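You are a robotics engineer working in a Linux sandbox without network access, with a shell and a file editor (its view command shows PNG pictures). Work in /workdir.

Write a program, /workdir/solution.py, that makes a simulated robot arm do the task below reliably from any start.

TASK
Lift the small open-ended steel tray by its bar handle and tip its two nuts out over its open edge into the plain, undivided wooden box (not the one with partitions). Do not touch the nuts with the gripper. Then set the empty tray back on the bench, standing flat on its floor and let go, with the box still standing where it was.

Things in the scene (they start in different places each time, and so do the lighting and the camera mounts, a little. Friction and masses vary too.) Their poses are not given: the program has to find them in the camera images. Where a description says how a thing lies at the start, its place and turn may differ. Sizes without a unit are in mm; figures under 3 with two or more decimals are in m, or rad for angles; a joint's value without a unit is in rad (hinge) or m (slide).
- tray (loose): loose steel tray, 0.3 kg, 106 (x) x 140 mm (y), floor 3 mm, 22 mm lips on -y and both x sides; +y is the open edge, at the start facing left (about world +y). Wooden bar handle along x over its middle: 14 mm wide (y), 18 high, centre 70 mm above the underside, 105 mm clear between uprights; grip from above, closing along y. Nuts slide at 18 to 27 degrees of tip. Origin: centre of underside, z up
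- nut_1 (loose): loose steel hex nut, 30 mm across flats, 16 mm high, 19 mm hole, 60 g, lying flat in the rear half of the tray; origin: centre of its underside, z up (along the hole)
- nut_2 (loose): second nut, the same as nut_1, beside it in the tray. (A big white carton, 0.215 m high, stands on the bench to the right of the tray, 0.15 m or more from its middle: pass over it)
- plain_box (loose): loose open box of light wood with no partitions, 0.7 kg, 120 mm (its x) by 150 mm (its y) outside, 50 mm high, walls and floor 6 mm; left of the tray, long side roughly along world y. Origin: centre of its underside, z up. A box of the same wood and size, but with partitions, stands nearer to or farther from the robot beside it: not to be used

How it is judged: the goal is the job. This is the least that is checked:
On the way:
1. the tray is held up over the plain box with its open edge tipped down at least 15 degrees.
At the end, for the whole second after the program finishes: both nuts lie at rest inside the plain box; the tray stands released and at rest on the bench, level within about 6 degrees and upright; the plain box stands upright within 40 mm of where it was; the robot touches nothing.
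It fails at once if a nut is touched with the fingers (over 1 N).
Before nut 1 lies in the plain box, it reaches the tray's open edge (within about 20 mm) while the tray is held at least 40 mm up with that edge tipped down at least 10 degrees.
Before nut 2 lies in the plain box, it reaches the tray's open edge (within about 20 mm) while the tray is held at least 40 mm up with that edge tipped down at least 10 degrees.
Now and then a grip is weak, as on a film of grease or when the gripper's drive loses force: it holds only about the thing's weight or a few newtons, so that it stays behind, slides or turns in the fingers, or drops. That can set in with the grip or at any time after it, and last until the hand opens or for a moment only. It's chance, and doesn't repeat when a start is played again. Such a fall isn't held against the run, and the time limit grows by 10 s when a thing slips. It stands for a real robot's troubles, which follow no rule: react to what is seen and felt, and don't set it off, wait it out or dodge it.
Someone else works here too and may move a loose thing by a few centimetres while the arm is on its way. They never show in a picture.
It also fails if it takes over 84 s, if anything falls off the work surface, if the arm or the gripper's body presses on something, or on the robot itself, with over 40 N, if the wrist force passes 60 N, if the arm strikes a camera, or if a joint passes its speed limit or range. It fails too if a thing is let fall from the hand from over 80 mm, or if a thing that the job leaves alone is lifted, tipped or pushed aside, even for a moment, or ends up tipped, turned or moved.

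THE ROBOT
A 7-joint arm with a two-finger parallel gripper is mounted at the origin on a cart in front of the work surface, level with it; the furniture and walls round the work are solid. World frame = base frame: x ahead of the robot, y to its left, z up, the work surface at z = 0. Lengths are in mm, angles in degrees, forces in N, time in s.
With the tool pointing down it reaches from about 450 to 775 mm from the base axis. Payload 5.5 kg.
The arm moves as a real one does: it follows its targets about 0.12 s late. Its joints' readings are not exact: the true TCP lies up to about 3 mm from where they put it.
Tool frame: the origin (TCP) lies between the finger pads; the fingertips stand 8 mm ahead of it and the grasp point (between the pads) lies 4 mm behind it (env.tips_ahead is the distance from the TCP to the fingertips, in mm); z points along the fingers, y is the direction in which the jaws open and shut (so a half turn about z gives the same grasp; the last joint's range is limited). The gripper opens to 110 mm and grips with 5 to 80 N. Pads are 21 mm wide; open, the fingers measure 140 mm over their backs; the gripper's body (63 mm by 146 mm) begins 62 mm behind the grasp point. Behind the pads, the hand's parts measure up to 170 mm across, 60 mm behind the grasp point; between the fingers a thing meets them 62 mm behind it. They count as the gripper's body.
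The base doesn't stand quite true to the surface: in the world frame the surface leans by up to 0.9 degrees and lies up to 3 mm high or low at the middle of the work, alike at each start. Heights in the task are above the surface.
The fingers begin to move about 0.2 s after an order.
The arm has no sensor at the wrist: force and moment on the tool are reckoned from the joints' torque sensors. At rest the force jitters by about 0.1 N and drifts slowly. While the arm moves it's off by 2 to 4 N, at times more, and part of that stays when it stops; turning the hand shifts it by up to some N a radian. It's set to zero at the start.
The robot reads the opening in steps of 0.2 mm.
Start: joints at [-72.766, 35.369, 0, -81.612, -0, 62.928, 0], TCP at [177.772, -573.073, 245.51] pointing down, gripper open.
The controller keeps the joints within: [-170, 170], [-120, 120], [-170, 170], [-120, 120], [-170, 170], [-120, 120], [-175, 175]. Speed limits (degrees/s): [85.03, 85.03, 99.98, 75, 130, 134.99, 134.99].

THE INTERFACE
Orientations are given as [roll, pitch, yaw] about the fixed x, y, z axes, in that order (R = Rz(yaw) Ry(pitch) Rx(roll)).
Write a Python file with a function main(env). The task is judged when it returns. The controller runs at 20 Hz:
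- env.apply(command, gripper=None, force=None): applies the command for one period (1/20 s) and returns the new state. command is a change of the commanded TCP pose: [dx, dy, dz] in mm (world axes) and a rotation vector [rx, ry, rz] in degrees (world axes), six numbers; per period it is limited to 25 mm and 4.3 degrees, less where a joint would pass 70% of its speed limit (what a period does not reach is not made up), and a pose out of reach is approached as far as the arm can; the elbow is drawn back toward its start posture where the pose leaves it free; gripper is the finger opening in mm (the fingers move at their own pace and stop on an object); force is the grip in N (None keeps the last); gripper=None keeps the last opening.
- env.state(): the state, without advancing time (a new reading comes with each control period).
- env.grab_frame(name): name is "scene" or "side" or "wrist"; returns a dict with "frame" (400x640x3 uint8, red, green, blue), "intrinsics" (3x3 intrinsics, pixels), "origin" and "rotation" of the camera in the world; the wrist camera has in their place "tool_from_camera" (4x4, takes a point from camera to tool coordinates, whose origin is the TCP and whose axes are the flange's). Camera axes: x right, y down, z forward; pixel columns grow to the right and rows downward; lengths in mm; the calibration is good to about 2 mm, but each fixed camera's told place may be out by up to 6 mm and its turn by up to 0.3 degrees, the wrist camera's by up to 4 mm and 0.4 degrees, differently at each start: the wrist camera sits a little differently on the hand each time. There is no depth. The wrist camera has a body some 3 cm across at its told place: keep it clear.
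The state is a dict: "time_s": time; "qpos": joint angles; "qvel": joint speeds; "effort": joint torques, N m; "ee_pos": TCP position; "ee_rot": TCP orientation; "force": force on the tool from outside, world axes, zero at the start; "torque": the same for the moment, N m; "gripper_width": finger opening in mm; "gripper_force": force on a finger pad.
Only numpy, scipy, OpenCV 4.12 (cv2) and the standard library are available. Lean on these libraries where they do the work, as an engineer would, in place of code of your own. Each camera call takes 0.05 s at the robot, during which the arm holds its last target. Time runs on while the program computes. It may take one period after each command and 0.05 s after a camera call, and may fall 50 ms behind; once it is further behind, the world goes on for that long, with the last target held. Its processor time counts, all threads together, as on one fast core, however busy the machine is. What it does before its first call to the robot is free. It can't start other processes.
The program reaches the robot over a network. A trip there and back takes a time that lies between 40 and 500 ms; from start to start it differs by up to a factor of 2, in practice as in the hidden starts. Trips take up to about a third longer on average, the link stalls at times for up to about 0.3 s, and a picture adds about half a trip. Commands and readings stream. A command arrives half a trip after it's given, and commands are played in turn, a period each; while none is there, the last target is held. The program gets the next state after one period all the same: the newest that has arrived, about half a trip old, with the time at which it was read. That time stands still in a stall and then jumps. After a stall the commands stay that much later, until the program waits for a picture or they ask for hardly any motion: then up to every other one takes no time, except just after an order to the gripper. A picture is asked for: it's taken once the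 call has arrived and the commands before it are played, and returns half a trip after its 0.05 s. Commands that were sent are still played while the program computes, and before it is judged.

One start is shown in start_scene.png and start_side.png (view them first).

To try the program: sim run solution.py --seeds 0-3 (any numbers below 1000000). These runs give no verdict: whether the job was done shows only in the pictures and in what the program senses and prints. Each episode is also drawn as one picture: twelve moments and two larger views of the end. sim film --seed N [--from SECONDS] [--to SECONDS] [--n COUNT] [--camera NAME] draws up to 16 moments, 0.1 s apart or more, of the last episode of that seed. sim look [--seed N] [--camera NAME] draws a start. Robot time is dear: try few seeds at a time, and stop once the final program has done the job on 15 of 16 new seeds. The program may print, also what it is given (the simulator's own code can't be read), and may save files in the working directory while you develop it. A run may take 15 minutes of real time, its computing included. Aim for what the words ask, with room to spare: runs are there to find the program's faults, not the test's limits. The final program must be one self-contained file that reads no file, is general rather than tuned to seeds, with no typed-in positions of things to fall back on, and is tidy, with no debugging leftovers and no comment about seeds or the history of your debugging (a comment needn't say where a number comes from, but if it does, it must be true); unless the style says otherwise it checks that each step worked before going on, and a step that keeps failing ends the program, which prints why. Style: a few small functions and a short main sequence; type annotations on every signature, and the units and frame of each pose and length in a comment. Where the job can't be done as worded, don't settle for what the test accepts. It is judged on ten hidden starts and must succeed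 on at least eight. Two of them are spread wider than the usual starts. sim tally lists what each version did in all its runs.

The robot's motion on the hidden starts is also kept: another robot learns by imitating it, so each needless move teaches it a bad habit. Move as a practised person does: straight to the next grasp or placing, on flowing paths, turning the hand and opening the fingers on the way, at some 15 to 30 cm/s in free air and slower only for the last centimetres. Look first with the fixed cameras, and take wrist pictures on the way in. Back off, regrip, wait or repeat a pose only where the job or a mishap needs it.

View /workdir/start_scene.png

View /workdir/start_side.png

```bash
cd /workdir; ls -la; sim --help; nproc; python3 -V
```

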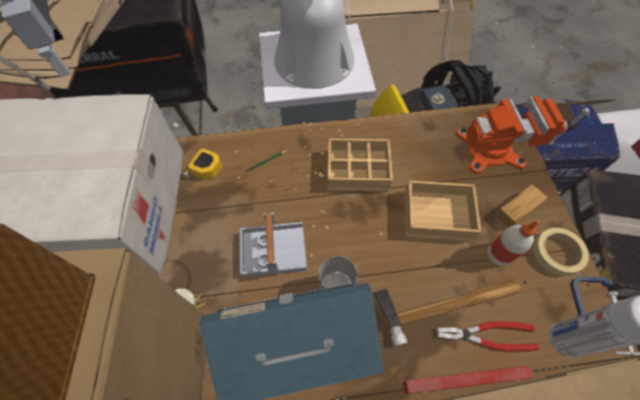

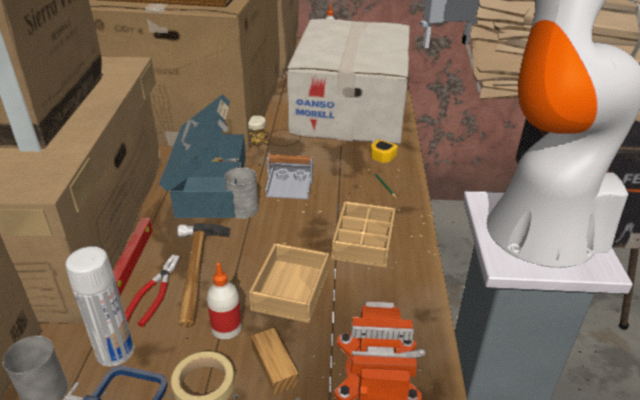

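```text
total 732
drwxr-xr-x  3 agent agent   4096 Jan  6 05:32 .
drwxr-xr-x 23 root  root    4096 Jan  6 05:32 ..
drwxr-xr-x  2 agent agent   4096 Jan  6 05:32 pics
-rw-r--r--  1 agent agent 319278 Jan  1  1970 start_scene.png
-rw-r--r--  1 agent agent 415230 Jan  1  1970 start_side.png
usage: sim [-h] {run,look,film,tally} ...

positional arguments:
  {run,look,film,tally}

options:
  -h, --help            show this help message and exit
4
Python 3.13.15
```

```bash
cd /workdir; for c in run look film tally; do sim $c --help; done; ls pics; sim look --seed 1; sim look --seed 2 --camera scene; python3 -c "import matplotlib, PIL"
```

```text
usage: sim run [-h] [--seeds SEEDS] [--film] program

positional arguments:
  program

options:
  -h, --help     show this help message and exit
  --seeds SEEDS
  --film
usage: sim look [-h] [--seed SEED] [--camera CAMERA]

options:
  -h, --help       show this help message and exit
  --seed SEED
  --camera CAMERA
usage: sim film [-h] [--seed SEED] [--from START] [--to STOP] [--n N]
                [--camera CAMERA]

options:
  -h, --help       show this help message and exit
  --seed SEED
  --from START
  --to STOP
  --n N
  --camera CAMERA
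usage: sim tally [-h] [program]

positional arguments:
  program

options:
  -h, --help  show this help message and exit
picture: /workdir/pics/look_1.png
picture: /workdir/pics/look_2.png
Traceback (most recent call last):
  File "<string>", line 1, in <module>
    import matplotlib, PIL
ModuleNotFoundError: No module named 'matplotlib'
```

View /workdir/pics/look_1.png

View /workdir/pics/look_2.png

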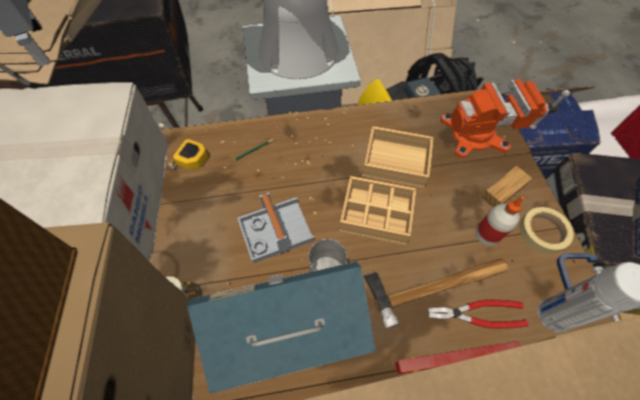

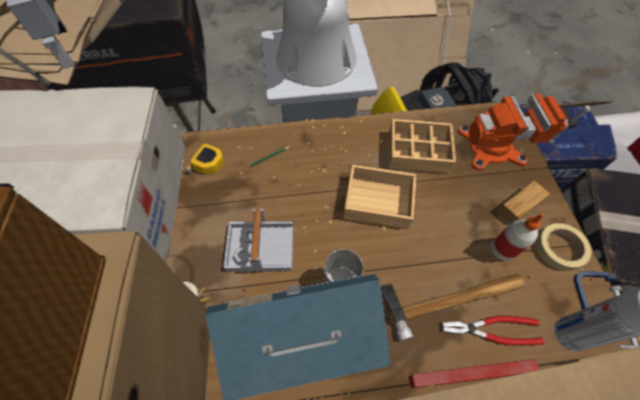

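```bash
cd /workdir; mkdir -p data; cat > cap.py <<'E'
import numpy as np, pickle, time, os
def main(env):
    s=env.state(); print(s, env.tips_ahead, [a for a in dir(env) if a[0]!='_'])
    d={}
    for n in ('scene','side','wrist'):
        d[n]=env.grab_frame(n); print(n,{k:v for k,v in d[n].items() if k!='frame'}, env.state()['time_s'])
    d['state']=s
    pickle.dump(d,open('data/cap_%d.pkl'%time.time_ns(),'wb'))
E
sim run cap.py --seeds 0; ls data pics
```

```text
seed 0: ran (2.45 s)
  peaks (forces smoothed over 0.04 s; joint_speed as a share of its limit): {'wrist_N': 0.04, 'joint_speed': 0.0}
  printed:
    {'time_s': 0.0, 'qpos': array([-7.27659235e+01,  3.53685282e+01,  5.59589358e-04, -8.16119715e+01,
            1.23639551e-06,  6.29272365e+01,  5.54313719e-04]), 'qvel': array([-0.06034015, -0.00941273, -0.0197345 ,  0.00350092,  0.00996825,
            0.04588464, -0.00382642]), 'effort': array([ 6.07143094e-01, -6.05630057e+01, -2.02662607e-01,  2.45119647e+01,
           -6.05261114e-01,  4.79566082e-02,  2.33563877e-02]), 'ee_pos': array([ 177.7762199 , -573.07701315,  245.51273034]), 'ee_rot': array([1.79999674e+02, 9.22638197e-02, 1.07233977e+02]), 'force': array([0., 0., 0.]), 'torque': array([-0.00292537, -0.00189223, -0.00440021]), 'gripper_force': 0.0, 'gripper_width': 110.594} 8.0 ['Unreachable', 'apply', 'grab_frame', 'state', 'tips_ahead']
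    scene {'intrinsics': array([[377.2955858 ,   0.        , 314.97926506],
           [  0.        , 377.2955858 , 200.4546023 ],
           [  0.        ,   0.        ,   1.        ]]), 'origin': array([ 943.53403763, -115.549437  ,  760.20407043]), 'rotation': array([-148.27644911,    1.33477403,   80.98326512])} 0.275
    side {'intrinsics': array([[555.45933002,   0.        , 320.16387375],
           [  0.        , 555.45933002, 195.34385705],
           [  0.        ,   0.        ,   1.        ]]), 'origin': array([ 467.48754057, 1021.65878439,  803.12268879]), 'rotation': array([-1.25257916e+02,  1.76050297e-01, -1.77840754e+02])} 0.6583
    wrist {'intrinsics': array([[378.71335257,   0.        , 315.9778875 ],
           [  0.        , 378.71335257, 200.46375543],
           [  0.        ,   0.        ,   1.        ]]), 'tool_from_camera': array([[ 1.12665419e-03,  9.62253856e-01,  2.72151148e-01,
            -6.95658450e+01],
           [-9.99999361e-01,  1.10800791e-03,  2.22187510e-04,
            -1.06113289e+00],
           [-8.77448375e-05, -2.72151225e-01,  9.62254490e-01,
            -1.28791491e+02],
           [ 0.00000000e+00,  0.00000000e+00,  0.00000000e+00,
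             1.00000000e+00]])} 1.0417
1 run
data:
cap_1799213602201261591.pkl

pics:
look_1.png
look_2.png
```

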